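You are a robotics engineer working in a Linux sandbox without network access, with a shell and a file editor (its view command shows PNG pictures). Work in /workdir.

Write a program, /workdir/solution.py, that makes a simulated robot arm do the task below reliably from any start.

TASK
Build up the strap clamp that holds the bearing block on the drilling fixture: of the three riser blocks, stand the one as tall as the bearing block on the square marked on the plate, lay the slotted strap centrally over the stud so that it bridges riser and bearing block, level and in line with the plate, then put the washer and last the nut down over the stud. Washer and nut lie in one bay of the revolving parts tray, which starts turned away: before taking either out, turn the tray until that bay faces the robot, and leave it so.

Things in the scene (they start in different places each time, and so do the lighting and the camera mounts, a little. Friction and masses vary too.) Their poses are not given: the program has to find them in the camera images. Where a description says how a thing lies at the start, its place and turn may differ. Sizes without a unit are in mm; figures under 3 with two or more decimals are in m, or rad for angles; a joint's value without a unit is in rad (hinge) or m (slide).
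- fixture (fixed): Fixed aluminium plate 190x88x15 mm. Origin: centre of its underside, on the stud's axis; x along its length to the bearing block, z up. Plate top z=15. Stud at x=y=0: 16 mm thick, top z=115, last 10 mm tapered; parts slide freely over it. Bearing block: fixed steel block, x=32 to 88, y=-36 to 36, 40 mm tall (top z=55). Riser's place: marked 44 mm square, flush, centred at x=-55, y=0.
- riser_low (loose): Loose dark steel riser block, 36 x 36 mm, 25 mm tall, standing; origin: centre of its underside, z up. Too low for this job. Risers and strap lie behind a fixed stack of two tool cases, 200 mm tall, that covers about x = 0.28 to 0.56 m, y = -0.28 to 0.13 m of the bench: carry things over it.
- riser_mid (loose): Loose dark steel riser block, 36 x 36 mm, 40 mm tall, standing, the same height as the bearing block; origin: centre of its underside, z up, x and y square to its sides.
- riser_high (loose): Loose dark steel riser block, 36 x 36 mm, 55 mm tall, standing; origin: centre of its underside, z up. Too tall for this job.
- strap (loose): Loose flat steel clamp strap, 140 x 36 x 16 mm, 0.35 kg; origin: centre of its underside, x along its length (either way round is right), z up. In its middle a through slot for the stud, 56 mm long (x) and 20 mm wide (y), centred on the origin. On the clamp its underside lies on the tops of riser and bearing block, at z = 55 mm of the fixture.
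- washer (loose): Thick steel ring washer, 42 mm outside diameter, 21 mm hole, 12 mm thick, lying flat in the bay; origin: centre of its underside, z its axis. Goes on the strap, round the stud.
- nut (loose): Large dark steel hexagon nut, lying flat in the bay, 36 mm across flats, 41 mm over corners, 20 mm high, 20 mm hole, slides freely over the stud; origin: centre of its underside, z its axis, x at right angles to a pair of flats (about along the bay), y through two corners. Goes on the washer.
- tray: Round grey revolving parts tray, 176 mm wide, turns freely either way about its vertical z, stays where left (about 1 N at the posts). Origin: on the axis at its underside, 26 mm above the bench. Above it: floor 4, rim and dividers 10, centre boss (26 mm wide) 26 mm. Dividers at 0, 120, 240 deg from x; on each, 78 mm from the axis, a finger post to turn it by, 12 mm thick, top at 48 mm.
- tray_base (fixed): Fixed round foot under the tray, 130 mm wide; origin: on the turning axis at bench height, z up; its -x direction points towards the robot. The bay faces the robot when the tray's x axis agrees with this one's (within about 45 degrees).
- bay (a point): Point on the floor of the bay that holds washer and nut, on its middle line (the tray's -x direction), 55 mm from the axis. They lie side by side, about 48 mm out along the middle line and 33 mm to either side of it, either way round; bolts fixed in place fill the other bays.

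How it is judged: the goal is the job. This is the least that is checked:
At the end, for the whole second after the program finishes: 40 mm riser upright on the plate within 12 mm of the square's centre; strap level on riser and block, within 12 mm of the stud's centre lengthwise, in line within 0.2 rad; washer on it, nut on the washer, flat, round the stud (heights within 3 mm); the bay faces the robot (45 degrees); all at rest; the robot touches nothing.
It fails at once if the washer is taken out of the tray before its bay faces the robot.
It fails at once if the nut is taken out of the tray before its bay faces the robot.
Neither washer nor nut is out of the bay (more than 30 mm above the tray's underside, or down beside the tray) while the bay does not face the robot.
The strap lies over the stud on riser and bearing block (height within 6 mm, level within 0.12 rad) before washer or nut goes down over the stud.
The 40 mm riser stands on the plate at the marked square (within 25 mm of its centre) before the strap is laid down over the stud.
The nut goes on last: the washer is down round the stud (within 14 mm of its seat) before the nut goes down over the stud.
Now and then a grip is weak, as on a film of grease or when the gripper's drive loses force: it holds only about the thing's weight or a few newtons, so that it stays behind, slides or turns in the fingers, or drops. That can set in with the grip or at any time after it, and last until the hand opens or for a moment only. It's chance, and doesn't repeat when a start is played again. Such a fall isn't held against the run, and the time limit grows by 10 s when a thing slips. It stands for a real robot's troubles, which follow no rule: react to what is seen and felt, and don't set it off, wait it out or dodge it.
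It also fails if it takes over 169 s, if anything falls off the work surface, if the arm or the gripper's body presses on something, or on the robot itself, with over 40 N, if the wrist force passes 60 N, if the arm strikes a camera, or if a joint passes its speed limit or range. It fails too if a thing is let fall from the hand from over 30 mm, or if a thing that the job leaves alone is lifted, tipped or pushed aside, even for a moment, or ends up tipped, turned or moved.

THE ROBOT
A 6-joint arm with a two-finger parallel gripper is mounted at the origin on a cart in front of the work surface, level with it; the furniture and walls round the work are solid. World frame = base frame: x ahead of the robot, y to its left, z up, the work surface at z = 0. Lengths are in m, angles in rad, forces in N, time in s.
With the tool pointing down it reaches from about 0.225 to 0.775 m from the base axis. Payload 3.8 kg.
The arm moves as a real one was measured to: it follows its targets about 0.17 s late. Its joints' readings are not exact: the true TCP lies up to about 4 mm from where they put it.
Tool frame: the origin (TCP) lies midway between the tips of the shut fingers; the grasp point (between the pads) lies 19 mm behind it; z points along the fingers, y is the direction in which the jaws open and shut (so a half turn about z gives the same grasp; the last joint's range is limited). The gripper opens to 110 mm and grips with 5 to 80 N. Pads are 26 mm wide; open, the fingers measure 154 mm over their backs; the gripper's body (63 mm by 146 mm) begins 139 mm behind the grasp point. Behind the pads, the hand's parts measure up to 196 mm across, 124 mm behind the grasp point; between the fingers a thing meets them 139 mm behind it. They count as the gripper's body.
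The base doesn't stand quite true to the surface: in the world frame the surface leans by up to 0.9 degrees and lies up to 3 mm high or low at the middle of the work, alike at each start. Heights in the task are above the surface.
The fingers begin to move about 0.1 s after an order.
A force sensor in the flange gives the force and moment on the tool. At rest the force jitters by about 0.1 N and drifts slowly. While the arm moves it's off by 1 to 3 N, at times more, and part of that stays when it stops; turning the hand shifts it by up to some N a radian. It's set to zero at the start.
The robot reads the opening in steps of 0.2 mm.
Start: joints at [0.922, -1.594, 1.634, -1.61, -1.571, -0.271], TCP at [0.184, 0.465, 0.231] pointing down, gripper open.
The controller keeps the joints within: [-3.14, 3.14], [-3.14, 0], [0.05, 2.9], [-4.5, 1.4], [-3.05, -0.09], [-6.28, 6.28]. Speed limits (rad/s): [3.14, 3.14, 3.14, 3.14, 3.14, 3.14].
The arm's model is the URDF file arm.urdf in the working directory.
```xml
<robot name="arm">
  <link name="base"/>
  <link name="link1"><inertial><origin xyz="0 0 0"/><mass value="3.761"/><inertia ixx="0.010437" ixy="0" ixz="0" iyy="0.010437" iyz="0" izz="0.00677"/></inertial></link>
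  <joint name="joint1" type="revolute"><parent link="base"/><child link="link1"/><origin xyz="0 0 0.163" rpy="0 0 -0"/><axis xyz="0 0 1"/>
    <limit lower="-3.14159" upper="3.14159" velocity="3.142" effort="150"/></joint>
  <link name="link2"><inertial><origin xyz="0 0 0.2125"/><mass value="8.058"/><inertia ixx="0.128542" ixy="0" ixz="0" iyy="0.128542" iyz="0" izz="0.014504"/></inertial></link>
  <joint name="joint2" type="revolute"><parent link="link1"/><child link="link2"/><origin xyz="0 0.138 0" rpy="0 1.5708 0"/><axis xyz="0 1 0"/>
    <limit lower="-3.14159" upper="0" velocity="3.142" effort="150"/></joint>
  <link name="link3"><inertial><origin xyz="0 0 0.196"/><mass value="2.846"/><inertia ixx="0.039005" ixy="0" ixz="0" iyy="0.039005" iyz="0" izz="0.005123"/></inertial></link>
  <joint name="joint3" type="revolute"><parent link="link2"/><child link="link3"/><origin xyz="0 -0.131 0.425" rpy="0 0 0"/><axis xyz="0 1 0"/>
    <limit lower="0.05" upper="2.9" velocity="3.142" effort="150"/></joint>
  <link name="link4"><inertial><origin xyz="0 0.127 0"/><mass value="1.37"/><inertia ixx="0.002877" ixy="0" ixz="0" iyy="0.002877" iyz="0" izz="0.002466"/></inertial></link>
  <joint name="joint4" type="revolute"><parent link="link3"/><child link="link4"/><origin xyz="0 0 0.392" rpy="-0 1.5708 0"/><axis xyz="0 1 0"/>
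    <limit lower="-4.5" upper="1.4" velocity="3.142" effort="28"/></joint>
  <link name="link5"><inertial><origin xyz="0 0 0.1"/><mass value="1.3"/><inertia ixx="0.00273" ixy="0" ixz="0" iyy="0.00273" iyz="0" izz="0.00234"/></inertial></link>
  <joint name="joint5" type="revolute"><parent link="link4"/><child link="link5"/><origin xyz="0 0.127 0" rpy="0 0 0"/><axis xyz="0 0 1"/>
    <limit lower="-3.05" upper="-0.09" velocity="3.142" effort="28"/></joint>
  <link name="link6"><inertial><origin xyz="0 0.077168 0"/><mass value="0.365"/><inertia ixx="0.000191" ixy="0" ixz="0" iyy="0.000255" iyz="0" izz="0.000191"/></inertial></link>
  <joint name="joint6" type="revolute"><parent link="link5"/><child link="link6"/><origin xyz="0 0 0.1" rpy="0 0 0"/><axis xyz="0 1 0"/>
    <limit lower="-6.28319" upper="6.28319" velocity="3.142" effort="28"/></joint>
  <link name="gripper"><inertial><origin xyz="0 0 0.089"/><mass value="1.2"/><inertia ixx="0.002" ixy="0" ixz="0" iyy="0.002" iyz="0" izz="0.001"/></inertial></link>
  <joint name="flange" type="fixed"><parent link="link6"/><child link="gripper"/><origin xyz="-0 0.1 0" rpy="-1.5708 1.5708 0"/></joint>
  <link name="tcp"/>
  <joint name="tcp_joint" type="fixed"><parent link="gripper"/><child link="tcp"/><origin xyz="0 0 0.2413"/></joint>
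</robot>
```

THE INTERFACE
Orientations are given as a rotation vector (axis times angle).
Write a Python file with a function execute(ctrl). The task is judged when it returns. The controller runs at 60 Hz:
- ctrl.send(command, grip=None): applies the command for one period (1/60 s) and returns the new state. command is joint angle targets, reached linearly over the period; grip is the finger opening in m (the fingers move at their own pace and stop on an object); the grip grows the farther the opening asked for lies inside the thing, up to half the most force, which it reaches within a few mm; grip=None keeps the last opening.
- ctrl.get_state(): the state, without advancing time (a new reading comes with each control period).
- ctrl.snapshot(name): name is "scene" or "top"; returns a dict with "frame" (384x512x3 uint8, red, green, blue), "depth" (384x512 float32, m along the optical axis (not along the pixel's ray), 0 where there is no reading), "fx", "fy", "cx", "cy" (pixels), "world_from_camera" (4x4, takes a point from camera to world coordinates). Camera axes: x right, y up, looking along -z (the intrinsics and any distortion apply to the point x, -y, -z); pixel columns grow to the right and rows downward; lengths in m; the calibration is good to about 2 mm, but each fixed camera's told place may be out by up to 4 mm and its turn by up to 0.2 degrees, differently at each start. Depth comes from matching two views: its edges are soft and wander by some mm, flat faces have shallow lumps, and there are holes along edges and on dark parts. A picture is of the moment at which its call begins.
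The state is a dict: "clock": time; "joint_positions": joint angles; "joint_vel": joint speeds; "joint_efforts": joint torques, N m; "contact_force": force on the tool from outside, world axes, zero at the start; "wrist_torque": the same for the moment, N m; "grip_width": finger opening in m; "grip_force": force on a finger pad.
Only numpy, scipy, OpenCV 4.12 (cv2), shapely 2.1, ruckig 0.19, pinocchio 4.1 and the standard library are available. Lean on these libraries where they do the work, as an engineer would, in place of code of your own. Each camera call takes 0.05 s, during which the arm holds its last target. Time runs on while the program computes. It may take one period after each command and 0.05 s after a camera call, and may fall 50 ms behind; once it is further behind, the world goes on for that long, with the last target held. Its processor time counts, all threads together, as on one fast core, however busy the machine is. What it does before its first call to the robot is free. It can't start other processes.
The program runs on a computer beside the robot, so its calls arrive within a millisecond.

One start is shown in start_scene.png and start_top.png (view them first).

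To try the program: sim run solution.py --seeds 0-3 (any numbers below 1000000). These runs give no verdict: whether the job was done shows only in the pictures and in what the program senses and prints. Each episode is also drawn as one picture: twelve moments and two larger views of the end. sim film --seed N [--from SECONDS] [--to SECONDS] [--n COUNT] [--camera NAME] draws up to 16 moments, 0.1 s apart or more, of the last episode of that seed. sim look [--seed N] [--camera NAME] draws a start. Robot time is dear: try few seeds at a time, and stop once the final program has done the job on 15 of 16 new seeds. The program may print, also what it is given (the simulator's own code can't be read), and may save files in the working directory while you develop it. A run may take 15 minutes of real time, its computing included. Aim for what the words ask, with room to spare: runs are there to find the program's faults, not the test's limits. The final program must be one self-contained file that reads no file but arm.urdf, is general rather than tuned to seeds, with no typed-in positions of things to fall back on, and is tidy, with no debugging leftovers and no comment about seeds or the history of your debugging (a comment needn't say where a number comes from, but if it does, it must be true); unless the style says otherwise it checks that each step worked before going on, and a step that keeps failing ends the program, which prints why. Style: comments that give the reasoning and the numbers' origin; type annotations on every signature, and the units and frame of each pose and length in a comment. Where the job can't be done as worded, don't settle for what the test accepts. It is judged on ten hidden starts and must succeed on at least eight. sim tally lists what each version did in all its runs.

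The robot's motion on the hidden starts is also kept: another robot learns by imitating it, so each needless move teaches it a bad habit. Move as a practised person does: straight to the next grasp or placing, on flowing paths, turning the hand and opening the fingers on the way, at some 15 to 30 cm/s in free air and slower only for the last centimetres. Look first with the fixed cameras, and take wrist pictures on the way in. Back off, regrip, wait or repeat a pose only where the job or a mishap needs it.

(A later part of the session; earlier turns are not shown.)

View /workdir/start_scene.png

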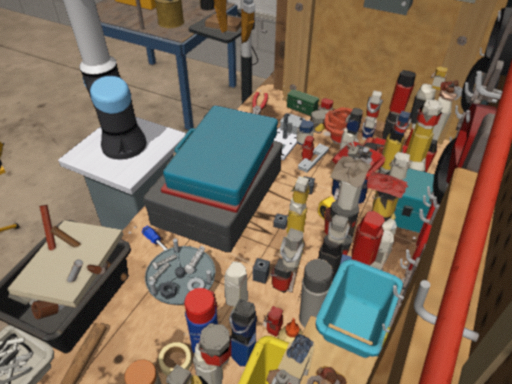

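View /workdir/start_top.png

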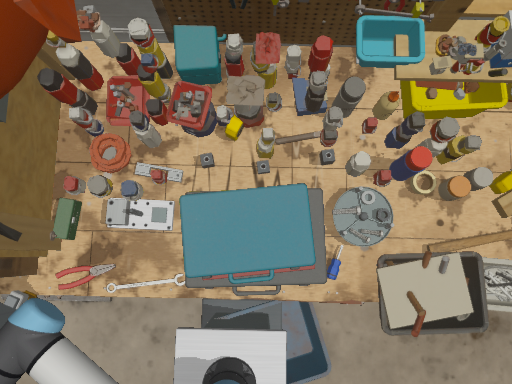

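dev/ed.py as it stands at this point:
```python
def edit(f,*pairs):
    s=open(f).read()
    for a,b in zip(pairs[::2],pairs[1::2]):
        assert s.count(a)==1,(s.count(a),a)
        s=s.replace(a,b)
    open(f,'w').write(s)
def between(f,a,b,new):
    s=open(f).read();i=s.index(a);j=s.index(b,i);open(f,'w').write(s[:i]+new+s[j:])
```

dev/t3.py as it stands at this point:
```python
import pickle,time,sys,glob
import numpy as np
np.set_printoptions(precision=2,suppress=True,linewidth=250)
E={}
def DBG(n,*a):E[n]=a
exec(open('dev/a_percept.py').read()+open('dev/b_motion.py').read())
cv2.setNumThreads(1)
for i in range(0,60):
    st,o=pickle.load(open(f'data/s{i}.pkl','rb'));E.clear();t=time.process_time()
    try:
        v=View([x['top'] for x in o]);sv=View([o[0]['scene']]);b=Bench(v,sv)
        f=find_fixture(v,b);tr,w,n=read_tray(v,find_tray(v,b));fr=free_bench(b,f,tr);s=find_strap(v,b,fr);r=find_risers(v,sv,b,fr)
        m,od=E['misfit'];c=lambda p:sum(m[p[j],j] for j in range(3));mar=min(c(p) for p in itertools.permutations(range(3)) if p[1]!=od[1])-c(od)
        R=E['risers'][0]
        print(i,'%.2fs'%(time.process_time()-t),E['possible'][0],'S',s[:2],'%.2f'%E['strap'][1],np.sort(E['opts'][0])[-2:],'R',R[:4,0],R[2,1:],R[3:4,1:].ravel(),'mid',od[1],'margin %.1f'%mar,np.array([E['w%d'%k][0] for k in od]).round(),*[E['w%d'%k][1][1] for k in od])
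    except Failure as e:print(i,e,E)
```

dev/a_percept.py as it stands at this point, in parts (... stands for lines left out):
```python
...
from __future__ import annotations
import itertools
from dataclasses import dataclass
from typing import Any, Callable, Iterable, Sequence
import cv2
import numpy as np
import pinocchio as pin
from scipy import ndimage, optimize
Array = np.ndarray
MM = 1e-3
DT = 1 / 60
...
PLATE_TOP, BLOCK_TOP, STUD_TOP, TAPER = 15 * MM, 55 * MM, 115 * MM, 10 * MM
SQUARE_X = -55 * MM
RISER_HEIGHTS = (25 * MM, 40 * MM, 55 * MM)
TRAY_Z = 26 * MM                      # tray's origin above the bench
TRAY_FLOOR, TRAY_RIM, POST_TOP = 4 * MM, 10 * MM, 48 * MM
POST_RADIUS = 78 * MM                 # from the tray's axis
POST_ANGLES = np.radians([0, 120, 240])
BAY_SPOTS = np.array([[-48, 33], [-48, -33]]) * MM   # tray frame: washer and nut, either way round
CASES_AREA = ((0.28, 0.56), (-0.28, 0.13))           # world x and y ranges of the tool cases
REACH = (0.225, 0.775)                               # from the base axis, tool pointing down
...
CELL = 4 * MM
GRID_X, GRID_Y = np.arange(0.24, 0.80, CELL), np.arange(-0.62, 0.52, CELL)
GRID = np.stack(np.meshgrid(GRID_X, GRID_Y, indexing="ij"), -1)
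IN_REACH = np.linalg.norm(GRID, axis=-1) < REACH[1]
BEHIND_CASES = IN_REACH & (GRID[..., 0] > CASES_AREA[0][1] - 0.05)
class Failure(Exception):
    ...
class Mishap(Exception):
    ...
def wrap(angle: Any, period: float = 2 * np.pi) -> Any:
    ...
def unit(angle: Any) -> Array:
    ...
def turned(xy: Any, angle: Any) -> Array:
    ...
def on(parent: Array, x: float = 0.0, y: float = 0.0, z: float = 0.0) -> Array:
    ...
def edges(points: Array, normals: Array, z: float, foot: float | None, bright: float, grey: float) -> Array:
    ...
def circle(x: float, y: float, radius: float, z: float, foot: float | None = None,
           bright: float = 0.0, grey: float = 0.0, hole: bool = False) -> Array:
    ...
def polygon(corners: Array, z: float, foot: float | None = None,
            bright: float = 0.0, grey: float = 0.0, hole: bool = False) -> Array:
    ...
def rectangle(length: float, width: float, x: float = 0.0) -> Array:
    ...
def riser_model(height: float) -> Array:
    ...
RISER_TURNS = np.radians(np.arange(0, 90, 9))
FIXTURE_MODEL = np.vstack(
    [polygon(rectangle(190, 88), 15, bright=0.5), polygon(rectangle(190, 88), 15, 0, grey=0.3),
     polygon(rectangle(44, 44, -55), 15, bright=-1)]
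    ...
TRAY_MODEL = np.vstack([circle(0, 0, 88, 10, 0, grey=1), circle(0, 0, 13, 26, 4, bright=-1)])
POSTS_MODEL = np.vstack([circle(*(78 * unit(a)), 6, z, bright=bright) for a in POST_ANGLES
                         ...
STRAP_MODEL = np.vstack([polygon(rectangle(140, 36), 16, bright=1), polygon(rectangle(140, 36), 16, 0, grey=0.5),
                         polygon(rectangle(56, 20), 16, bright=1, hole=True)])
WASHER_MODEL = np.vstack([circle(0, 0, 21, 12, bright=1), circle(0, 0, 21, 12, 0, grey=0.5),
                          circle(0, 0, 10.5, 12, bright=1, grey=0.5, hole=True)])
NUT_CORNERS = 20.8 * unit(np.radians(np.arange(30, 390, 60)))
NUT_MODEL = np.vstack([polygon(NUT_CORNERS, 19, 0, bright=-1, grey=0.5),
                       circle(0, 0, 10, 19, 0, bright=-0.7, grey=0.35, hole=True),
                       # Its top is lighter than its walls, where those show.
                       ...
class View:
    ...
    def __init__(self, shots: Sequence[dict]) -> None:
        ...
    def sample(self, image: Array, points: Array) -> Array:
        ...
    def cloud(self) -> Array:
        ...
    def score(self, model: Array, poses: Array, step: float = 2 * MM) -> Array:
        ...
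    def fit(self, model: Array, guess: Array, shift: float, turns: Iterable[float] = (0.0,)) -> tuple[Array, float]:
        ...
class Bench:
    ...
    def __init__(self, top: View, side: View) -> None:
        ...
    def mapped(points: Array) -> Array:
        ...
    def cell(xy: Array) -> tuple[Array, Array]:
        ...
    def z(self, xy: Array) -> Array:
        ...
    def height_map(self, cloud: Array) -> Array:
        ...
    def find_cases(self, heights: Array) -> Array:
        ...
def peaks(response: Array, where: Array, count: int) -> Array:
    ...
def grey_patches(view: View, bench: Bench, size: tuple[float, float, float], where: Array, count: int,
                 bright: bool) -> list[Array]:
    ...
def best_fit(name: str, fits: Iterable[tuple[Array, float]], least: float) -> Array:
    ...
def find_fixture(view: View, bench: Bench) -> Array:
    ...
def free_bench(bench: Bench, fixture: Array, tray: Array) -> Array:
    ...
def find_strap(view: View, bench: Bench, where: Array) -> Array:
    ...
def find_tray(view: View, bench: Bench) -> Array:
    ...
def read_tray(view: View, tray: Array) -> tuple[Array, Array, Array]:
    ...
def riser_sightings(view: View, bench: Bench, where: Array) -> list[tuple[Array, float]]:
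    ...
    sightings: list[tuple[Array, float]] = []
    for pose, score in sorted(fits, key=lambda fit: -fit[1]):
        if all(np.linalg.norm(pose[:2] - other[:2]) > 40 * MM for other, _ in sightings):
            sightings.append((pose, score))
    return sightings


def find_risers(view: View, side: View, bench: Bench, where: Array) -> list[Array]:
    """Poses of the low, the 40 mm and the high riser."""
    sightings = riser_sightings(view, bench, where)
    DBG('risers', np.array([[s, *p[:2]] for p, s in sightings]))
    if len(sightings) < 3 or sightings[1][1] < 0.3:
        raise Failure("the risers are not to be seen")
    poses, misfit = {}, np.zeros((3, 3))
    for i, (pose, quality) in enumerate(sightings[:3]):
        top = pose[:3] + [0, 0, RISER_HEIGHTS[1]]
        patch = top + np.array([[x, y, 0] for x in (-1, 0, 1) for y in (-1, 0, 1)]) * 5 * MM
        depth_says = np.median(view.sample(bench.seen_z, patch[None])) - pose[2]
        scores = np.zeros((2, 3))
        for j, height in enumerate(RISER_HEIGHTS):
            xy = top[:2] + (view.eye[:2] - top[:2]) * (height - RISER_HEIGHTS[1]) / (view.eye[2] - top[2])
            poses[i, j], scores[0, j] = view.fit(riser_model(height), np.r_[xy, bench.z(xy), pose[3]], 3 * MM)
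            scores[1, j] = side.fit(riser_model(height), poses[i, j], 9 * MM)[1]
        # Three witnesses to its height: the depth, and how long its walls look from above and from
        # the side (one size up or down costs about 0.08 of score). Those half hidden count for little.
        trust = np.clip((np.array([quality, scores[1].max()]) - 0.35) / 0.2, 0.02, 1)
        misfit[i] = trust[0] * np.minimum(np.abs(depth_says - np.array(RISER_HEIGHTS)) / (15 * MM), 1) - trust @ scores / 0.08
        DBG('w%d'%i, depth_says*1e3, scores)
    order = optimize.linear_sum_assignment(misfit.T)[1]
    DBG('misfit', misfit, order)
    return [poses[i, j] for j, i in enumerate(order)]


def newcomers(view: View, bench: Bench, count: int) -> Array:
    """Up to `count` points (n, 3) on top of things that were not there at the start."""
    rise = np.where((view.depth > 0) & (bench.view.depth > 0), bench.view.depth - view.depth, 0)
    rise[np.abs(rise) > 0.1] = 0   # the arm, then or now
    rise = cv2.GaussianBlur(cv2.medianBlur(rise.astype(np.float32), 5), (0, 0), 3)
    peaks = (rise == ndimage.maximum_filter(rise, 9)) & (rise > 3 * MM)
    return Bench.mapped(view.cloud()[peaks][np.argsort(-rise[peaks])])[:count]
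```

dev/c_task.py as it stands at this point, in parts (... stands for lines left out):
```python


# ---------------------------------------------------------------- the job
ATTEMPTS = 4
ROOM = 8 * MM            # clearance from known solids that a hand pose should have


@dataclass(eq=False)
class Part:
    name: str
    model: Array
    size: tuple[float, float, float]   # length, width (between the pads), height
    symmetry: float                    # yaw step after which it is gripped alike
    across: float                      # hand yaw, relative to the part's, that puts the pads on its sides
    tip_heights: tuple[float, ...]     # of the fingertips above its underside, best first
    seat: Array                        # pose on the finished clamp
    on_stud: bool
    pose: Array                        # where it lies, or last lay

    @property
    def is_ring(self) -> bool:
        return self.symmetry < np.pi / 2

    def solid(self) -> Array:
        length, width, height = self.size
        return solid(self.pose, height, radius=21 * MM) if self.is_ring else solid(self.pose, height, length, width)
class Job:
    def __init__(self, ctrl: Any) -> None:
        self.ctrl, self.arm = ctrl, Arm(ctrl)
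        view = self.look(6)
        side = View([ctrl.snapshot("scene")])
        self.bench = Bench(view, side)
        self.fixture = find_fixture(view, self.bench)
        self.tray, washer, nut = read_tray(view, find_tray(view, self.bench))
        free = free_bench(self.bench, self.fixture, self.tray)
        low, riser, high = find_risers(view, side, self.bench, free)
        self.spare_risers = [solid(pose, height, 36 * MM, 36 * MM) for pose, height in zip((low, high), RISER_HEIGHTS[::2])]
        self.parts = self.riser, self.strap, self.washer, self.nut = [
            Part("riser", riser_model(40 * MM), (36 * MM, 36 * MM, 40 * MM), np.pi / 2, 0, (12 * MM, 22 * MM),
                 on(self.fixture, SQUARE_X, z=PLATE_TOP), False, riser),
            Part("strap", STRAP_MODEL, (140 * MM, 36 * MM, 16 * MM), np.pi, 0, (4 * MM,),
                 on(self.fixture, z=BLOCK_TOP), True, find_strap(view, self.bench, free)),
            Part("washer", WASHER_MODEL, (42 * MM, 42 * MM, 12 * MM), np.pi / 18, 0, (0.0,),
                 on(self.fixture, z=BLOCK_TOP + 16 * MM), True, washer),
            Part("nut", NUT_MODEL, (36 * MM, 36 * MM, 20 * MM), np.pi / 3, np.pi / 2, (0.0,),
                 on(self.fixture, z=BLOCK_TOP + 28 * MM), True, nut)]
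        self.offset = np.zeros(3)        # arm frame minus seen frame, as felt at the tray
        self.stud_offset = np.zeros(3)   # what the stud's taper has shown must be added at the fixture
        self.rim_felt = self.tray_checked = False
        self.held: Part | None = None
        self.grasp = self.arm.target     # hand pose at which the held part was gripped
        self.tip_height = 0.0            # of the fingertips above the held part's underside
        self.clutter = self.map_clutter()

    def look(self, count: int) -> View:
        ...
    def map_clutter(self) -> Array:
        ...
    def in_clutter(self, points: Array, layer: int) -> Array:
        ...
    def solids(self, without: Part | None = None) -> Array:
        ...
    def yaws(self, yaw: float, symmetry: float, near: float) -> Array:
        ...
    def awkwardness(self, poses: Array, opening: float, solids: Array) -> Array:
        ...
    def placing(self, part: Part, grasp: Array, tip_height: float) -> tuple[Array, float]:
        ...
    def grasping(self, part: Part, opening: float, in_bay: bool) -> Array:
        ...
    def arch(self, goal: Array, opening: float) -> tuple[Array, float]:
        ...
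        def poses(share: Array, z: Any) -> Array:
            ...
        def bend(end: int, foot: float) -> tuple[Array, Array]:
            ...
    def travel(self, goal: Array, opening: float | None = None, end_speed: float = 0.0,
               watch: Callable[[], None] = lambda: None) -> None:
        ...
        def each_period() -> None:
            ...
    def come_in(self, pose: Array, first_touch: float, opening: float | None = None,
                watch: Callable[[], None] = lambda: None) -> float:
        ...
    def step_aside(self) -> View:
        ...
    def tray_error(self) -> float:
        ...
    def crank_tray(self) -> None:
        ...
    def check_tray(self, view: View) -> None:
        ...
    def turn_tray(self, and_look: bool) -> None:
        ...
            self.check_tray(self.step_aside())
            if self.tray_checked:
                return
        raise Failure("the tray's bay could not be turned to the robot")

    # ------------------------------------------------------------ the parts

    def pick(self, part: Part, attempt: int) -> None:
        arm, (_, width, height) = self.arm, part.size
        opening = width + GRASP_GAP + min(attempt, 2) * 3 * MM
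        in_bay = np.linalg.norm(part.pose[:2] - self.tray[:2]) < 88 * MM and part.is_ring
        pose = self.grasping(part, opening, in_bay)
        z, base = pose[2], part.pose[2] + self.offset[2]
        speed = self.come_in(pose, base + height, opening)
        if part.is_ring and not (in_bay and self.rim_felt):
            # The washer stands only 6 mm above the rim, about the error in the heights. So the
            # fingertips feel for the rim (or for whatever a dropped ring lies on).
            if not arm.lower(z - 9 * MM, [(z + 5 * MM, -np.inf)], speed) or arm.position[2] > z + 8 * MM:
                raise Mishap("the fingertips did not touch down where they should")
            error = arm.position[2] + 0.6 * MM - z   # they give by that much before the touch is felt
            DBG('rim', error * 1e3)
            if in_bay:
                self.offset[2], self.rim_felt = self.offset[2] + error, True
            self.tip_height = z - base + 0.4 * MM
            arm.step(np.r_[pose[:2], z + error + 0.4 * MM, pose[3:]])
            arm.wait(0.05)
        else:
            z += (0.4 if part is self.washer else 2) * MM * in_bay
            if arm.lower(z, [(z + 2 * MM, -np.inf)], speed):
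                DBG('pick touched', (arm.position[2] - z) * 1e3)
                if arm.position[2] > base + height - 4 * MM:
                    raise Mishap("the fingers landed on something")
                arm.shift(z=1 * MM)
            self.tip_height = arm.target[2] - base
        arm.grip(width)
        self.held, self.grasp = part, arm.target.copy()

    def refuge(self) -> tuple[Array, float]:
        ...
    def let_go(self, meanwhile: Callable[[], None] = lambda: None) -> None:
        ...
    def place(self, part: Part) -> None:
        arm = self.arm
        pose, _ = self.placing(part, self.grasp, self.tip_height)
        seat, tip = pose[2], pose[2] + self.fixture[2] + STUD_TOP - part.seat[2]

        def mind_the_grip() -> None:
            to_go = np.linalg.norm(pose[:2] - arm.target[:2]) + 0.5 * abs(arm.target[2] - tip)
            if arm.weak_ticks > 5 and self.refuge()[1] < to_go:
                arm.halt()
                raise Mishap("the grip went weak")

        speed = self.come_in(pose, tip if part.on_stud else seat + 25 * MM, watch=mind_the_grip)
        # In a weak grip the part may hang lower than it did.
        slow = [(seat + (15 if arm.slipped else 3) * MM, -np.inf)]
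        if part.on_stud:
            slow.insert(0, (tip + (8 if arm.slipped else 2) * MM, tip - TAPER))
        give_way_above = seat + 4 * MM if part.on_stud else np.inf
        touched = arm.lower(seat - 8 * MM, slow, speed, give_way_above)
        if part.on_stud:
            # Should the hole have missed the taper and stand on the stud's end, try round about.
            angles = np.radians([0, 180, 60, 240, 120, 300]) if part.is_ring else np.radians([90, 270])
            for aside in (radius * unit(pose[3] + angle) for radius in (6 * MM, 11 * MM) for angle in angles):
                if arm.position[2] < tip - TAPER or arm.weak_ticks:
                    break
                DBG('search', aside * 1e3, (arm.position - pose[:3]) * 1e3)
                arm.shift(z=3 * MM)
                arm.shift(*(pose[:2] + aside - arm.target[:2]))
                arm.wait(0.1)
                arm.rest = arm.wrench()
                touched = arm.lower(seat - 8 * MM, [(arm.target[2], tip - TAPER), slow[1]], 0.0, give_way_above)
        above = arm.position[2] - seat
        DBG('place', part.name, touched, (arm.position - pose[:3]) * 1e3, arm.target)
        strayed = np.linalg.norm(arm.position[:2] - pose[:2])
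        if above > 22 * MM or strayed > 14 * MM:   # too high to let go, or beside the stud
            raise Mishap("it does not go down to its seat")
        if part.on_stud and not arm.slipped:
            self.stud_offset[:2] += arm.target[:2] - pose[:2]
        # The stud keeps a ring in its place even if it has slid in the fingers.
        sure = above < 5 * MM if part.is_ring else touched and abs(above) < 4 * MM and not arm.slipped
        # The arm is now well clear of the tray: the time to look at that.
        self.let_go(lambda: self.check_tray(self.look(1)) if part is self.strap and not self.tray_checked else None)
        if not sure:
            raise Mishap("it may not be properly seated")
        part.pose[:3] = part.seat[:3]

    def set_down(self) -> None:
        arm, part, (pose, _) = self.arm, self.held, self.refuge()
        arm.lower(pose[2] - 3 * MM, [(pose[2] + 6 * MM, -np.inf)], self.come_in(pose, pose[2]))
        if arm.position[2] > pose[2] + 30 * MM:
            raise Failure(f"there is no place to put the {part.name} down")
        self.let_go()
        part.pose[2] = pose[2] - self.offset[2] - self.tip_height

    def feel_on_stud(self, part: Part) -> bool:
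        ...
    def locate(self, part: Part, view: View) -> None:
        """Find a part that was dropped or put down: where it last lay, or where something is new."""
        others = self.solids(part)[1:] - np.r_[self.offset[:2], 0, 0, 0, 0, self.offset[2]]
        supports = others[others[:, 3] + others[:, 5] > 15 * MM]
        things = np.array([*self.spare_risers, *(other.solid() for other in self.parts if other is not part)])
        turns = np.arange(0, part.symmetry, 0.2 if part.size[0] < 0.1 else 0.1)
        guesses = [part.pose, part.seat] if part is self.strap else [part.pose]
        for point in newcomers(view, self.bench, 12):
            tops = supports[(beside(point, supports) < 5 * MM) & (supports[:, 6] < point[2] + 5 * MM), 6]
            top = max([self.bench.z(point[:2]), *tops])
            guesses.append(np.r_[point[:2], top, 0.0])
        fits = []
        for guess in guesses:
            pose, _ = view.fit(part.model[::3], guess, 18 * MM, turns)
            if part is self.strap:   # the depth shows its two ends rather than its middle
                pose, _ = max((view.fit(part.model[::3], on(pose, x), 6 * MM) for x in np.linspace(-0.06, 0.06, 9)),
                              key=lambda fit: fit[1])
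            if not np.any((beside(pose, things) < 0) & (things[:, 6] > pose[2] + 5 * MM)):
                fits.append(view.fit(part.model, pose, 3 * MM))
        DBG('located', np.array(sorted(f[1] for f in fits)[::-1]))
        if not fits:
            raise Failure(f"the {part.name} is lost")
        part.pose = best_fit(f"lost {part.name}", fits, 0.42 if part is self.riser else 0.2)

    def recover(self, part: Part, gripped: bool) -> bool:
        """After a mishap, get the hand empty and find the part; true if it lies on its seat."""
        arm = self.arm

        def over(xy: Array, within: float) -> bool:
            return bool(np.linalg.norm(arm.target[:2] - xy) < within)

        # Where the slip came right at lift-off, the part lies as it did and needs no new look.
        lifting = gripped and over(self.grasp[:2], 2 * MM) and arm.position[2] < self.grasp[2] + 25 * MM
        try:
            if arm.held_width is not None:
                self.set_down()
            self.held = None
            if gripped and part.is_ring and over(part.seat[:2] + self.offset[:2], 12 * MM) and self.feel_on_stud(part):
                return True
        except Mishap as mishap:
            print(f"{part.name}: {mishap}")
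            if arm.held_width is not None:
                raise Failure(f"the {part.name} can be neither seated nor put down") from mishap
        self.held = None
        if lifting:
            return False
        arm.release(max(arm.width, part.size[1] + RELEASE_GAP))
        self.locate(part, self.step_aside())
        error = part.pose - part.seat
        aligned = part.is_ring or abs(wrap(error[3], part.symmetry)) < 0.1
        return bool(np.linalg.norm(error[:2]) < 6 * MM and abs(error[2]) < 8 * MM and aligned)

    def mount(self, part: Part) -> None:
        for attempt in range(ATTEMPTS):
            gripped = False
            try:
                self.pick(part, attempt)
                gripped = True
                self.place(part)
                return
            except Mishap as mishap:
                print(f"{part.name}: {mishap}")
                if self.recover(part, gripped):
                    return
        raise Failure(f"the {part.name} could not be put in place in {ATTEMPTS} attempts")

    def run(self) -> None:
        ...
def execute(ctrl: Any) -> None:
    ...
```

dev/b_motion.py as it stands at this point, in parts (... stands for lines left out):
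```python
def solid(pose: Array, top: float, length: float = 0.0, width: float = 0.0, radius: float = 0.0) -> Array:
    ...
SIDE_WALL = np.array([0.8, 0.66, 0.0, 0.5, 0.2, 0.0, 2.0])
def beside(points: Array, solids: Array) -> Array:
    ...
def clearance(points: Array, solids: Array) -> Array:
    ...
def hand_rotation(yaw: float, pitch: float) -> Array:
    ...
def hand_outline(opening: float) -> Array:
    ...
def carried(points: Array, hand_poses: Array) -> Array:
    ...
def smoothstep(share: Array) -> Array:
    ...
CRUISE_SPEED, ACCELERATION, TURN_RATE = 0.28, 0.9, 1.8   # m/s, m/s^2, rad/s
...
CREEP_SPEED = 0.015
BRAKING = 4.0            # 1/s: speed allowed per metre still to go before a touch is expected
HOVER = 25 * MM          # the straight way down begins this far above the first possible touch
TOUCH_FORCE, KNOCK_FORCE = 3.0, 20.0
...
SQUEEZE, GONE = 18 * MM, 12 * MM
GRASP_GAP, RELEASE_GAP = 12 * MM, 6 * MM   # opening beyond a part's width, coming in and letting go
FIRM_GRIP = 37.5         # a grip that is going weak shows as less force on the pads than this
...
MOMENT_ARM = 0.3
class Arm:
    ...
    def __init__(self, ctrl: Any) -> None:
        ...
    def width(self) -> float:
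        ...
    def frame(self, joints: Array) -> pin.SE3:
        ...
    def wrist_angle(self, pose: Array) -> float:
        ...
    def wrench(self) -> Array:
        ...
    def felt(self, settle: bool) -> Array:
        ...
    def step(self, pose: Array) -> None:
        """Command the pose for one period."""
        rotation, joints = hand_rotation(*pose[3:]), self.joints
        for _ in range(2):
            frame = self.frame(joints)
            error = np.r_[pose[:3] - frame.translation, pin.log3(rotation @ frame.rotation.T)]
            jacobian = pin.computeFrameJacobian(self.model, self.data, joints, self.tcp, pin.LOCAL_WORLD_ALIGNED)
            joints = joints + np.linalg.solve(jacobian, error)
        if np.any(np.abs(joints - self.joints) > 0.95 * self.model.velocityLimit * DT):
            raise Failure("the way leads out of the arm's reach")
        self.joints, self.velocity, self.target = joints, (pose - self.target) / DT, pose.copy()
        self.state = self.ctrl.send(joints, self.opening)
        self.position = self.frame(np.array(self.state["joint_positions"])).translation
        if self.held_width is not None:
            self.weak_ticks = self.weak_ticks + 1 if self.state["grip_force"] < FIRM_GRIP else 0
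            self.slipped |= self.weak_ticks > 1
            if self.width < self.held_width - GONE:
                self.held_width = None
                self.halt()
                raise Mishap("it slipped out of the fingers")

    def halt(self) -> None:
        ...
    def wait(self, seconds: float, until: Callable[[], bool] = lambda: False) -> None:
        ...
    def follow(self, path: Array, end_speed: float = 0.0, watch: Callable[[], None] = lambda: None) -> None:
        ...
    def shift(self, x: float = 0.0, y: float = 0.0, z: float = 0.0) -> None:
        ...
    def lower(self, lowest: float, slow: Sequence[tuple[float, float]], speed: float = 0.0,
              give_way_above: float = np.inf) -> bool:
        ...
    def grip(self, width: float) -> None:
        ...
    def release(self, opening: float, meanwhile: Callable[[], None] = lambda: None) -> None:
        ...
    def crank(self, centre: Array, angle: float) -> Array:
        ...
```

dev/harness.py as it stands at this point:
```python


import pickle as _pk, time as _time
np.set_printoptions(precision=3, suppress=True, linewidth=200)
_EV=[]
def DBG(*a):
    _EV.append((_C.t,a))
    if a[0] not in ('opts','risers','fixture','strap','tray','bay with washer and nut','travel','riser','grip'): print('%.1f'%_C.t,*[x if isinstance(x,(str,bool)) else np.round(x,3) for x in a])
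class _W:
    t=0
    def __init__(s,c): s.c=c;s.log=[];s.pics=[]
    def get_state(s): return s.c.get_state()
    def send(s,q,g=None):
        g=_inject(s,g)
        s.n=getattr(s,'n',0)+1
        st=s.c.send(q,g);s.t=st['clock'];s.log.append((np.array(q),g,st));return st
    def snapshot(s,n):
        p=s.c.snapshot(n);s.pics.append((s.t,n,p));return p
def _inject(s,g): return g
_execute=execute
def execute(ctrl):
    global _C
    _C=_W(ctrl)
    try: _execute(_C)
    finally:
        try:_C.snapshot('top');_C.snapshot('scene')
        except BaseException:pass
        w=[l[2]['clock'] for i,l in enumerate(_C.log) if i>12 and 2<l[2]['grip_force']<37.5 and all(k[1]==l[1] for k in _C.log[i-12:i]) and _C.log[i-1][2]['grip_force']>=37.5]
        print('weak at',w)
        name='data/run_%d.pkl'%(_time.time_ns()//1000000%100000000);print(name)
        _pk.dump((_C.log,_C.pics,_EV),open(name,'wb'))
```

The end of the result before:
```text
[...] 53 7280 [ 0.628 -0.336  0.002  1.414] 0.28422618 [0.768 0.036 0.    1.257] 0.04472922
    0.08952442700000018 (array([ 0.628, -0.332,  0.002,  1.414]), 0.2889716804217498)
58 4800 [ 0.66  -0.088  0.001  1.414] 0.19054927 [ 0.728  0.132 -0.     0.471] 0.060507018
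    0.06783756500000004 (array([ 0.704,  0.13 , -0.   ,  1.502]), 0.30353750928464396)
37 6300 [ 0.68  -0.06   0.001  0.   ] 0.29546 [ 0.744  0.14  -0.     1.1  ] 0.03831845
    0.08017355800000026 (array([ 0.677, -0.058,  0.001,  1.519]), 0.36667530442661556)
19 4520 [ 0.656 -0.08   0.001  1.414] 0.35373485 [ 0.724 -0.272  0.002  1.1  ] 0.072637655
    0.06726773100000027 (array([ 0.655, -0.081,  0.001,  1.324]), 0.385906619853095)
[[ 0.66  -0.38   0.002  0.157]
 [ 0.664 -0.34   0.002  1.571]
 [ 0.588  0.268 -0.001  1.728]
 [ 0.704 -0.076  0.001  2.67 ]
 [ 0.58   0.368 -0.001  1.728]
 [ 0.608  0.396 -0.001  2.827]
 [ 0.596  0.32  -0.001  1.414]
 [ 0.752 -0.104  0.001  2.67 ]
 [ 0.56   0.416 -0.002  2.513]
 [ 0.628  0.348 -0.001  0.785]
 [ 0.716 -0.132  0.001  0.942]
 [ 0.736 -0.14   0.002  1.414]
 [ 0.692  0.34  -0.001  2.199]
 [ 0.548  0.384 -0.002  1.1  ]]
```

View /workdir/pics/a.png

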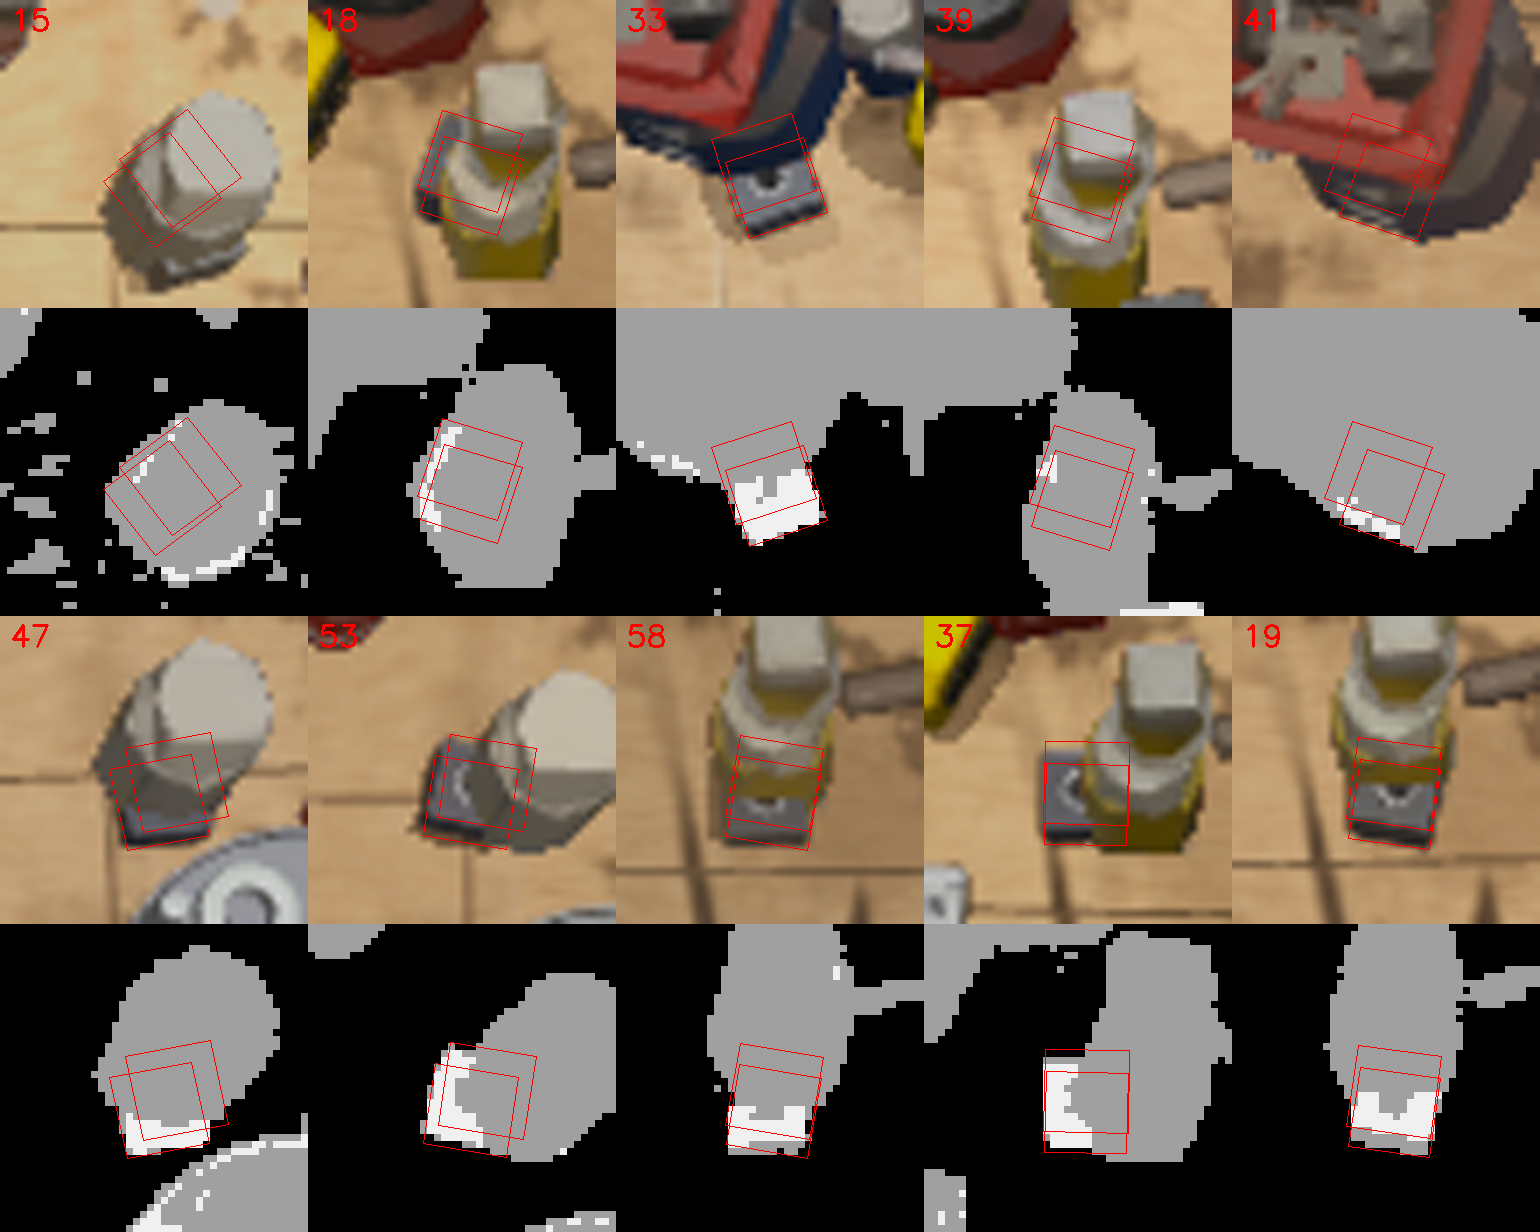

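```bash
cd /workdir; python3 - <<'E'
import sys;sys.path.insert(0,'dev')
from ed import *
between('dev/a_percept.py','def find_risers(','def newcomers(','''def riser_sliver(view: View, bench: Bench, where: Array, others: Array) -> tuple[Array, float]:
    """Pose of a riser of which only a sliver shows beside a bottle, and the share of it that shows.

    Its outline must take in the most of the other risers' (poses, n x 4) hue, and no bare bench.
    """
    def hue(colour: Array) -> Array:
        return (colour[..., 1:] + 3) / (colour[..., :1] + 3)

    def layer(poses: Array, z: float) -> Array:
        square = np.array(list(itertools.product(np.linspace(-16, 16, 7), repeat=2))) * MM
        return np.dstack([poses[:, None, :2] + turned(square, poses[:, 3:]), np.tile(poses[:, 2:3] + z, len(square))])

    steel = np.median(view.sample(view.colour, layer(others, 30 * MM)), (0, 1))
    wood = np.median(view.sample(view.colour, np.dstack([GRID, bench.z(GRID)]))[where], 0)
    hues = hue(view.colour)
    bare = np.all(np.abs(hues - hue(wood)) < [0.06, 0.1], -1) & (bench.seen_z < 30 * MM)
    alike = (np.all(np.abs(hues - hue(steel)) < [0.05, 0.09], -1) & (view.colour.sum(-1) < 1.3 * steel.sum())
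             & (ndimage.minimum_filter(bench.seen_z, 3) < 60 * MM) & ndimage.maximum_filter(bare, 9))
    evidence = np.float32(1.0 * alike - 2 * bare)
    xy = GRID[where & (GRID[..., 1] < CASES_AREA[1][1] + 0.05)
              & (np.linalg.norm(GRID[..., None, :] - others[:, :2], axis=-1).min(-1) > 55 * MM)]
    nearby = view.sample(cv2.blur(np.float32(alike), (11, 11)), np.c_[xy, bench.z(xy) + 25 * MM][None])[0]
    xy = xy[np.argsort(-nearby)[:800]]
    poses = np.vstack([np.c_[xy, bench.z(xy), np.full(len(xy), yaw)] for yaw in RISER_TURNS])
    shares = np.mean([view.sample(evidence, layer(poses, z * MM)) for z in (5, 22, 40)], (0, 2))
    return poses[np.argmax(shares)], float(shares.max())


def find_risers(view: View, side: View, bench: Bench, where: Array) -> tuple[list[Array], float]:
    """Poses of the low, the 40 mm and the high riser, and the doubt about where the 40 mm one is."""
    sightings = [sighting for sighting in riser_sightings(view, bench, where) if sighting[1] > 0.4][:3]
    plain = len(sightings)
    if not plain:
        raise Failure("the risers are not to be seen")
    while len(sightings) < 3:
        sightings.append(riser_sliver(view, bench, where, np.array([pose for pose, _ in sightings])))
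    DBG('risers', np.array([[s, *p[:2]] for p, s in sightings]))
    poses, misfit = {}, np.zeros((3, 3))
    for i, (pose, quality) in enumerate(sightings):
        top = pose[:3] + [0, 0, RISER_HEIGHTS[1]]
        patch = top + np.array([[x, y, 0] for x in (-1, 0, 1) for y in (-1, 0, 1)]) * 5 * MM
        depth_says = np.median(view.sample(bench.seen_z, patch[None])) - pose[2]
        scores = np.zeros((2, 3))
        for j, height in enumerate(RISER_HEIGHTS):
            xy = top[:2] + (view.eye[:2] - top[:2]) * (height - RISER_HEIGHTS[1]) / (view.eye[2] - top[2])
            fitted, scores[0, j] = view.fit(riser_model(height), np.r_[xy, bench.z(xy), pose[3]], 3 * MM)
            poses[i, j] = fitted if i < plain else pose
            scores[1, j] = side.fit(riser_model(height), poses[i, j], 9 * MM)[1]
        # Three witnesses to its height: the depth, and how long its walls look from above and from
        # the side (one size up or down costs about 0.08 of score). Half hidden, they count for little.
        trust = np.clip((np.array([quality * (i < plain), scores[1].max()]) - 0.35) / 0.2, 0.02, 1)
        depth_misfit = np.minimum(np.abs(depth_says - np.array(RISER_HEIGHTS)) / (15 * MM), 1)
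        misfit[i] = trust[0] * depth_misfit - trust @ scores / 0.08
        DBG('w%d'%i, depth_says*1e3, scores)
    order = optimize.linear_sum_assignment(misfit.T)[1]
    DBG('misfit', misfit, order)
    shows = sightings[order[1]][1]
    if shows < 0.03:
        raise Failure("the 40 mm riser is hidden from the cameras")
    doubt = 0.0 if order[1] < plain else 4 * MM if shows > 0.1 else 16 * MM
    return [poses[i, j] for j, i in enumerate(order)], doubt


''')
edit('dev/t3.py',"E['possible'][0],","r[1],","R[3:4,1:].ravel(),","")
edit('dev/c_task.py','low, riser, high = find_risers','(low, riser, high), doubt = find_risers',
'z=PLATE_TOP), False, riser),','z=PLATE_TOP), False, riser, doubt),',
'''# where it lies, or last lay
''','''# where it lies, or last lay
    doubt: float = 0.0                 # how much further off that may be than when plainly seen
''',
'def pick(self, part: Part, attempt: int)','def pick(self, part: Part)',
'opening = width + GRASP_GAP + min(attempt, 2) * 3 * MM','opening = width + GRASP_GAP + 2 * part.doubt',
'''            if arm.lower(z, [(z + 2 * MM, -np.inf)], speed):
''','''            # A finger may land on a part whose place is in doubt.
            past_top = [(base + height + 4 * MM, base + height - 4 * MM)] if part.doubt else []
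            if arm.lower(z, past_top + [(z + 2 * MM, -np.inf)], speed):
''',
'''        sure = above < 5 * MM if part.is_ring else touched and abs(above) < 4 * MM and not arm.slipped
''','''        sure = above < 5 * MM if part.is_ring else touched and abs(above) < 4 * MM and not arm.slipped
        sure &= part.doubt < 8 * MM
''',
'''        arm.lower(pose[2] - 3 * MM, [(pose[2] + 6 * MM, -np.inf)], self.come_in(pose, pose[2]))
''','''        lowest = pose[2] - (0 if pose is self.grasp else 3 * MM)   # the lid's height has not been felt
        arm.lower(lowest, [(pose[2] + 6 * MM, -np.inf)], self.come_in(pose, pose[2]))
''',
'''        guesses = [part.pose, part.seat] if part is self.strap else [part.pose]
''','''        guesses = [part.pose, part.seat] if part is self.strap else [part.pose]
        if part.is_ring:   # too low to show in the depth, and easily pushed along
            guesses += [on(part.pose, *30 * MM * unit(angle)) for angle in np.radians(np.arange(0, 360, 60))]
''',
'''fits, 0.42 if part is self.riser else 0.2)''','''fits, 0.4 if part is self.riser else 0.3)
        part.doubt = 2 * MM''',
'def recover(self, part: Part, gripped: bool) -> bool:','def recover(self, part: Part, gripped: bool, first: bool) -> bool:',
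'''        # Where the slip came right at lift-off, the part lies as it did and needs no new look.
        lifting = gripped and over(self.grasp[:2], 2 * MM) and arm.position[2] < self.grasp[2] + 25 * MM
''','''        # After a first slip right at lift-off, the part lies as it did and needs no new look.
        lifting = first and gripped and over(self.grasp[:2], 2 * MM) and arm.position[2] < self.grasp[2] + 25 * MM
''',
'''        if lifting:
            return False''','''        if lifting:
            part.doubt += 1.5 * MM
            return False''',
'self.pick(part, attempt)','self.pick(part)','self.recover(part, gripped)','self.recover(part, gripped, first=attempt == 0)','ATTEMPTS = 4','ATTEMPTS = 5')
edit('dev/b_motion.py','''        if np.any(np.abs(joints - self.joints) > 0.95 * self.model.velocityLimit * DT):
            raise Failure("the way leads out of the arm's reach")
        self.joints, self.velocity, self.target = joints, (pose - self.target) / DT, pose.copy()
        self.state = self.ctrl.send(joints, self.opening)
''','''        haste = np.max(np.abs(joints - self.joints) / (0.9 * self.model.velocityLimit * DT))
        if haste > 5 or np.linalg.norm(self.frame(joints).translation - pose[:3]) > 1 * MM:
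            raise Failure("the way leads out of the arm's reach")
        self.joints = self.joints + (joints - self.joints) / max(haste, 1)
        self.velocity, self.target = (pose - self.target) / DT, pose.copy()
        self.state = self.ctrl.send(self.joints, self.opening)
''')
edit('dev/harness.py',"'opts','risers',","'opts','possible','w0','w1','w2','misfit','grasp',")
E
OMP_NUM_THREADS=1 python3 dev/t3.py | cut -c1-130
```

```text
0 0.47s 0.0 S [0.61 0.13] 0.78 [0.21 0.74] R [0.69 0.67 0.66] [ 0.59 -0.05] mid 1 margin 3.3 [24. 37. 52.] [0.42 0.38 0.15] [0.18 
1 0.46s 0.0 S [0.62 0.13] 0.62 [0.24 0.81] R [0.64 0.64 0.61] [ 0.65 -0.21] mid 0 margin 3.3 [24. 41. 55.] [0.08 0.07 0.06] [0.35 
2 0.53s 0.0 S [0.62 0.1 ] 0.68 [0.23 0.72] R [0.7  0.67 0.67] [ 0.61 -0.05] mid 0 margin 5.6 [25. 38. 58.] [0.51 0.24 0.22] [0.44 
3 0.53s 0.0 S [0.61 0.14] 0.75 [0.26 0.7 ] R [0.74 0.63 0.61] [ 0.61 -0.25] mid 0 margin 3.0 [24. 35. 53.] [0.45 0.41 0.13] [0.37 
4 0.51s 0.0 S [0.56 0.22] 0.62 [0.32 0.78] R [0.71 0.66 0.62] [ 0.62 -0.27] mid 0 margin 2.6 [23. 33. 51.] [0.35 0.18 0.12] [0.31 
5 0.45s 0.0 S [0.68 0.18] 0.78 [0.28 0.95] R [0.73 0.71 0.62] [ 0.66 -0.24] mid 0 margin 5.4 [25. 41. 56.] [0.48 0.27 0.17] [0.4  
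6 0.64s 0.0 S [0.67 0.17] 0.78 [0.27 0.66] R [0.68 0.65 0.63] [ 0.62 -0.12] mid 0 margin 2.9 [26. 41. 57.] [0.49 0.37 0.22] [0.17 
7 0.54s 0.0 S [0.68 0.2 ] 0.69 [0.32 0.83] R [0.7  0.64 0.6 ] [ 0.62 -0.32] mid 0 margin 3.6 [24. 39. 53.] [0.32 0.16 0.1 ] [0.38 
8 0.62s 0.0 S [0.63 0.14] 0.79 [0.23 1.02] R [0.73 0.72 0.67] [ 0.62 -0.06] mid 1 margin 2.5 [25. 38. 51.] [0.35 0.19 0.1 ] [0.23 
9 0.48s 0.0 S [0.61 0.23] 0.67 [0.31 0.91] R [0.7  0.67 0.63] [ 0.64 -0.23] mid 1 margin 3.1 [25. 40. 47.] [0.58 0.48 0.23] [0.23 
10 0.45s 0.0 S [0.62 0.2 ] 0.57 [0.25 0.71] R [0.64 0.62 0.55] [ 0.63 -0.07] mid 0 margin 2.4 [25. 39. 51.] [0.34 0.28 0.13] [0.14
11 0.46s 0.0 S [0.64 0.15] 0.81 [0.23 0.79] R [0.72 0.69 0.65] [ 0.63 -0.09] mid 0 margin 3.3 [24. 40. 57.] [0.03 0.07 0.1 ] [0.45
12 0.45s 0.0 S [0.65 0.22] 0.82 [0.27 0.88] R [0.74 0.61 0.57] [ 0.6  -0.32] mid 0 margin 3.1 [27. 40. 55.] [0.17 0.14 0.12] [0.34
13 0.49s 0.0 S [0.68 0.12] 0.75 [0.2 0.8] R [0.69 0.56 0.49] [ 0.72 -0.06] mid 0 margin 3.6 [28. 41. 57.] [0.29 0.18 0.23] [0.48 0
14 0.45s 0.0 S [0.66 0.18] 0.66 [0.31 0.83] R [0.74 0.68 0.67] [ 0.59 -0.05] mid 0 margin 3.6 [26. 42. 55.] [0.42 0.19 0.15] [0.17
15 0.64s 0.016 S [0.59 0.11] 0.71 [0.28 0.77] R [0.6  0.58 0.06] [ 0.6  -0.43] mid 2 margin 1.3 [24. 86. 54.] [0.49 0.23 0.19] [0.
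16 0.46s 0.0 S [0.61 0.21] 0.59 [0.29 0.79] R [0.75 0.67 0.62] [ 0.64 -0.3 ] mid 0 margin 5.9 [25. 38. 55.] [0.48 0.22 0.19] [0.17
17 0.43s 0.0 S [0.64 0.18] 0.75 [0.29 0.67] R [0.69 0.64 0.62] [0.62 0.03] mid 0 margin 2.9 [25. 37. 54.] [0.08 0.08 0.09] [0.49 0
18 0.55s 0.0 S [0.62 0.13] 0.65 [0.21 0.78] R [0.68 0.67 0.12] [ 0.7  -0.07] mid 0 margin 3.8 [ 23.  40. 143.] [0.4  0.19 0.14] [0
19 0.54s 0.004 S [0.64 0.07] 0.65 [0.23 0.84] R [0.72 0.6  0.35] [ 0.66 -0.08] mid 2 margin 2.0 [24. 44. 57.] [0.09 0.06 0.09] [0.
20 0.47s 0.0 S [0.65 0.19] 0.78 [0.28 0.68] R [0.7  0.64 0.61] [ 0.64 -0.3 ] mid 0 margin 3.0 [27. 38. 55.] [0.46 0.37 0.17] [0.08
21 0.45s 0.0 S [0.62 0.23] 0.61 [0.27 0.78] R [0.63 0.57 0.5 ] [0.7  0.08] mid 0 margin 2.9 [25. 42. 55.] [0.32 0.16 0.12] [0.33 0
22 0.45s 0.0 S [0.61 0.19] 0.69 [0.25 0.9 ] R [0.73 0.72 0.65] [ 0.6  -0.08] mid 0 margin 3.6 [25. 40. 55.] [0.46 0.35 0.15] [0.4 
23 0.45s 0.0 S [0.64 0.21] 0.79 [0.28 0.67] R [0.68 0.55 0.53] [ 0.63 -0.33] mid 2 margin 3.2 [24. 43. 56.] [0.23 0.24 0.09] [0.1 
24 0.44s 0.0 S [0.56 0.26] 0.43 [0.24 0.89] R [0.73 0.71 0.68] [0.64 0.14] mid 0 margin 6.5 [26. 41. 52.] [0.58 0.32 0.2 ] [0.52 0
25 0.44s 0.0 S [0.69 0.1 ] 0.68 [0.25 0.61] R [0.58 0.55 0.44] [ 0.66 -0.06] mid 2 margin 1.7 [22. 49. 47.] [0.63 0.25 0.13] [0.01
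26 0.45s 0.0 S [0.68 0.13] 0.72 [0.22 0.87] R [0.71 0.65 0.62] [ 0.62 -0.1 ] mid 0 margin 3.5 [20. 41. 53.] [0.31 0.23 0.11] [0.49
27 0.45s 0.0 S [0.53 0.26] 0.62 [0.3  0.79] R [0.68 0.65 0.64] [0.7  0.13] mid 2 margin 3.2 [20. 39. 52.] [0.57 0.39 0.17] [0.19 0
28 0.43s 0.0 S [0.61 0.16] 0.79 [0.26 0.95] R [0.73 0.7  0.7 ] [ 0.62 -0.01] mid 0 margin 3.7 [25. 42. 53.] [0.37 0.27 0.21] [0.45
29 0.44s 0.0 S [0.66 0.17] 0.77 [0.23 0.94] R [0.75 0.65 0.65] [ 0.65 -0.19] mid 0 margin 3.3 [24. 38. 54.] [0.1  0.08 0.08] [0.49
30 0.43s 0.0 S [0.64 0.08] 0.74 [0.34 0.88] R [0.73 0.66 0.58] [ 0.63 -0.31] mid 0 margin 6.3 [23. 39. 62.] [0.25 0.18 0.09] [0.34
31 0.44s 0.0 S [0.59 0.27] 0.48 [0.32 0.71] R [0.69 0.68 0.62] [ 0.64 -0.21] mid 1 margin 2.9 [24. 40. 54.] [0.32 0.13 0.13] [0.01
32 0.45s 0.0 S [0.62 0.21] 0.69 [0.31 0.81] R [0.71 0.68 0.61] [ 0.66 -0.19] mid 0 margin 4.0 [22. 42. 56.] [0.55 0.23 0.17] [0.35
33 0.56s 0.0 S [0.6 0.1] 0.72 [0.37 0.72] R [0.67 0.66 0.46] [0.71 0.1 ] mid 1 margin 2.5 [40. 36. 53.] [0.27 0.2  0.22] [0.45 0.5
34 0.43s 0.0 S [0.68 0.17] 0.71 [0.26 0.74] R [0.65 0.59 0.58] [ 0.66 -0.04] mid 0 margin 3.5 [25. 39. 52.] [0.06 0.09 0.09] [0.42
35 0.43s 0.0 S [0.62 0.08] 0.68 [0.18 0.68] R [0.59 0.55 0.41] [0.71 0.12] mid 0 margin 3.1 [23. 37. 54.] [0.52 0.2  0.19] [0.38 0
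36 0.42s 0.0 S [0.65 0.16] 0.74 [0.19 0.81] R [0.66 0.62 0.62] [ 0.64 -0.02] mid 0 margin 6.8 [23. 42. 53.] [0.15 0.15 0.14] [0.27
37 0.67s 0.0 S [0.63 0.06] 0.69 [0.26 0.83] R [0.66 0.59 0.3 ] [ 0.68 -0.06] mid 0 margin 0.9 [63. 39. 54.] [0.04 0.11 0.08] [0.11
38 0.43s 0.0 S [0.65 0.09] 0.68 [0.26 0.74] R [0.69 0.65 0.58] [ 0.64 -0.3 ] mid 0 margin 5.1 [26. 39. 54.] [0.41 0.17 0.09] [0.4 
39 0.61s 0.0 S [0.6  0.21] 0.60 [0.21 0.86] R [0.71 0.7  0.05] [ 0.72 -0.09] mid 1 margin 1.1 [191.  39.  55.] [0.3  0.23 0.09] [0
40 0.54s 0.0 S [0.67 0.19] 0.62 [0.21 0.81] R [0.66 0.64 0.56] [ 0.67 -0.05] mid 0 margin 4.2 [22. 37. 54.] [0.51 0.24 0.25] [0.22
41 0.84s 0.0 S [0.58 0.21] 0.68 [0.19 0.72] R [0.67 0.55 0.17] [ 0.66 -0.08] mid 0 margin 2.0 [89. 41. 55.] [0.08 0.06 0.11] [0.47
42 0.72s 0.0 S [0.65 0.11] 0.72 [0.36 0.8 ] R [0.63 0.62 0.61] [ 0.65 -0.04] mid 1 margin 4.3 [24. 39. 56.] [0.59 0.5  0.21] [0.52
43 0.51s 0.0 S [0.59 0.22] 0.48 [0.26 0.82] R [0.72 0.57 0.55] [ 0.63 -0.31] mid 1 margin 2.1 [25. 47. 56.] [0.16 0.12 0.13] [0.05
44 0.47s 0.0 S [0.66 0.11] 0.73 [0.23 0.66] R [0.74 0.71 0.48] [ 0.71 -0.06] mid 0 margin 5.7 [52. 43. 55.] [0.54 0.23 0.22] [0.49
45 0.46s 0.0 S [0.59 0.23] 0.61 [0.21 0.63] R [0.7  0.63 0.59] [ 0.65 -0.27] mid 0 margin 3.8 [22. 39. 54.] [0.56 0.42 0.22] [0.12
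46 0.50s 0.0 S [0.64 0.15] 0.74 [0.24 0.74] R [0.74 0.61 0.56] [0.7  0.08] mid 0 margin 3.2 [24. 38. 53.] [0.45 0.37 0.2 ] [0.17 0
47 0.59s 0.0 S [0.61 0.15] 0.80 [0.23 0.88] R [0.78 0.64 0.19] [ 0.62 -0.35] mid 0 margin 1.7 [90. 41. 55.] [0.18 0.15 0.15] [0.42
48 0.45s 0.0 S [0.59 0.13] 0.82 [0.31 0.77] R [0.71 0.69 0.66] [ 0.61 -0.13] mid 0 margin 5.2 [23. 40. 54.] [0.48 0.19 0.22] [0.53
49 0.54s 0.0 S [0.69 0.13] 0.70 [0.2 0.9] R [0.68 0.67 0.63] [ 0.61 -0.27] mid 1 margin 3.0 [29. 39. 56.] [0.27 0.25 0.1 ] [0.49 0
50 0.44s 0.0 S [0.67 0.23] 0.70 [0.31 0.79] R [0.7  0.67 0.54] [ 0.62 -0.33] mid 0 margin 2.7 [27. 38. 64.] [0.29 0.14 0.14] [0.41
51 0.43s 0.0 S [0.64 0.18] 0.76 [0.23 0.83] R [0.75 0.73 0.65] [0.64 0.01] mid 1 margin 3.7 [25. 39. 52.] [0.17 0.14 0.09] [0.47 0
52 0.45s 0.0 S [0.6  0.19] 0.66 [0.21 0.75] R [0.74 0.67 0.66] [ 0.62 -0.23] mid 0 margin 3.8 [26. 43. 58.] [0.61 0.45 0.21] [0.12
53 0.54s 0.0 S [0.63 0.13] 0.77 [0.24 0.88] R [0.7  0.58 0.29] [ 0.63 -0.34] mid 0 margin 3.4 [64. 40. 55.] [0.12 0.11 0.12] [0.42
54 0.44s 0.0 S [0.6  0.03] 0.74 [0.2  0.75] R [0.6  0.56 0.47] [ 0.71 -0.06] mid 2 margin 3.7 [26. 57. 56.] [0.57 0.4  0.23] [0.42
55 0.48s 0.0 S [0.65 0.21] 0.83 [0.24 0.84] R [0.66 0.59 0.57] [ 0.6  -0.32] mid 0 margin 2.2 [30. 38. 54.] [0.31 0.11 0.16] [0.16
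56 0.46s 0.0 S [0.65 0.16] 0.76 [0.25 0.71] R [0.7  0.67 0.64] [ 0.61 -0.19] mid 1 margin 5.7 [23. 39. 53.] [0.58 0.36 0.23] [0.13
57 0.52s 0.0 S [0.63 0.17] 0.74 [0.28 0.87] R [0.76 0.72 0.66] [ 0.59 -0.3 ] mid 0 margin 4.3 [24. 39. 55.] [0.15 0.15 0.1 ] [0.51
58 0.58s 0.0 S [0.69 0.19] 0.65 [0.24 0.75] R [0.63 0.62 0.19] [ 0.66 -0.09] mid 0 margin 1.6 [59. 42. 54.] [0.1  0.09 0.06] [0.38
59 0.42s 0.0 S [0.63 0.16] 0.75 [0.27 0.79] R [0.74 0.69 0.66] [ 0.6  -0.13] mid 0 margin 5.0 [26. 39. 52.] [0.55 0.37 0.21] [0.52
```

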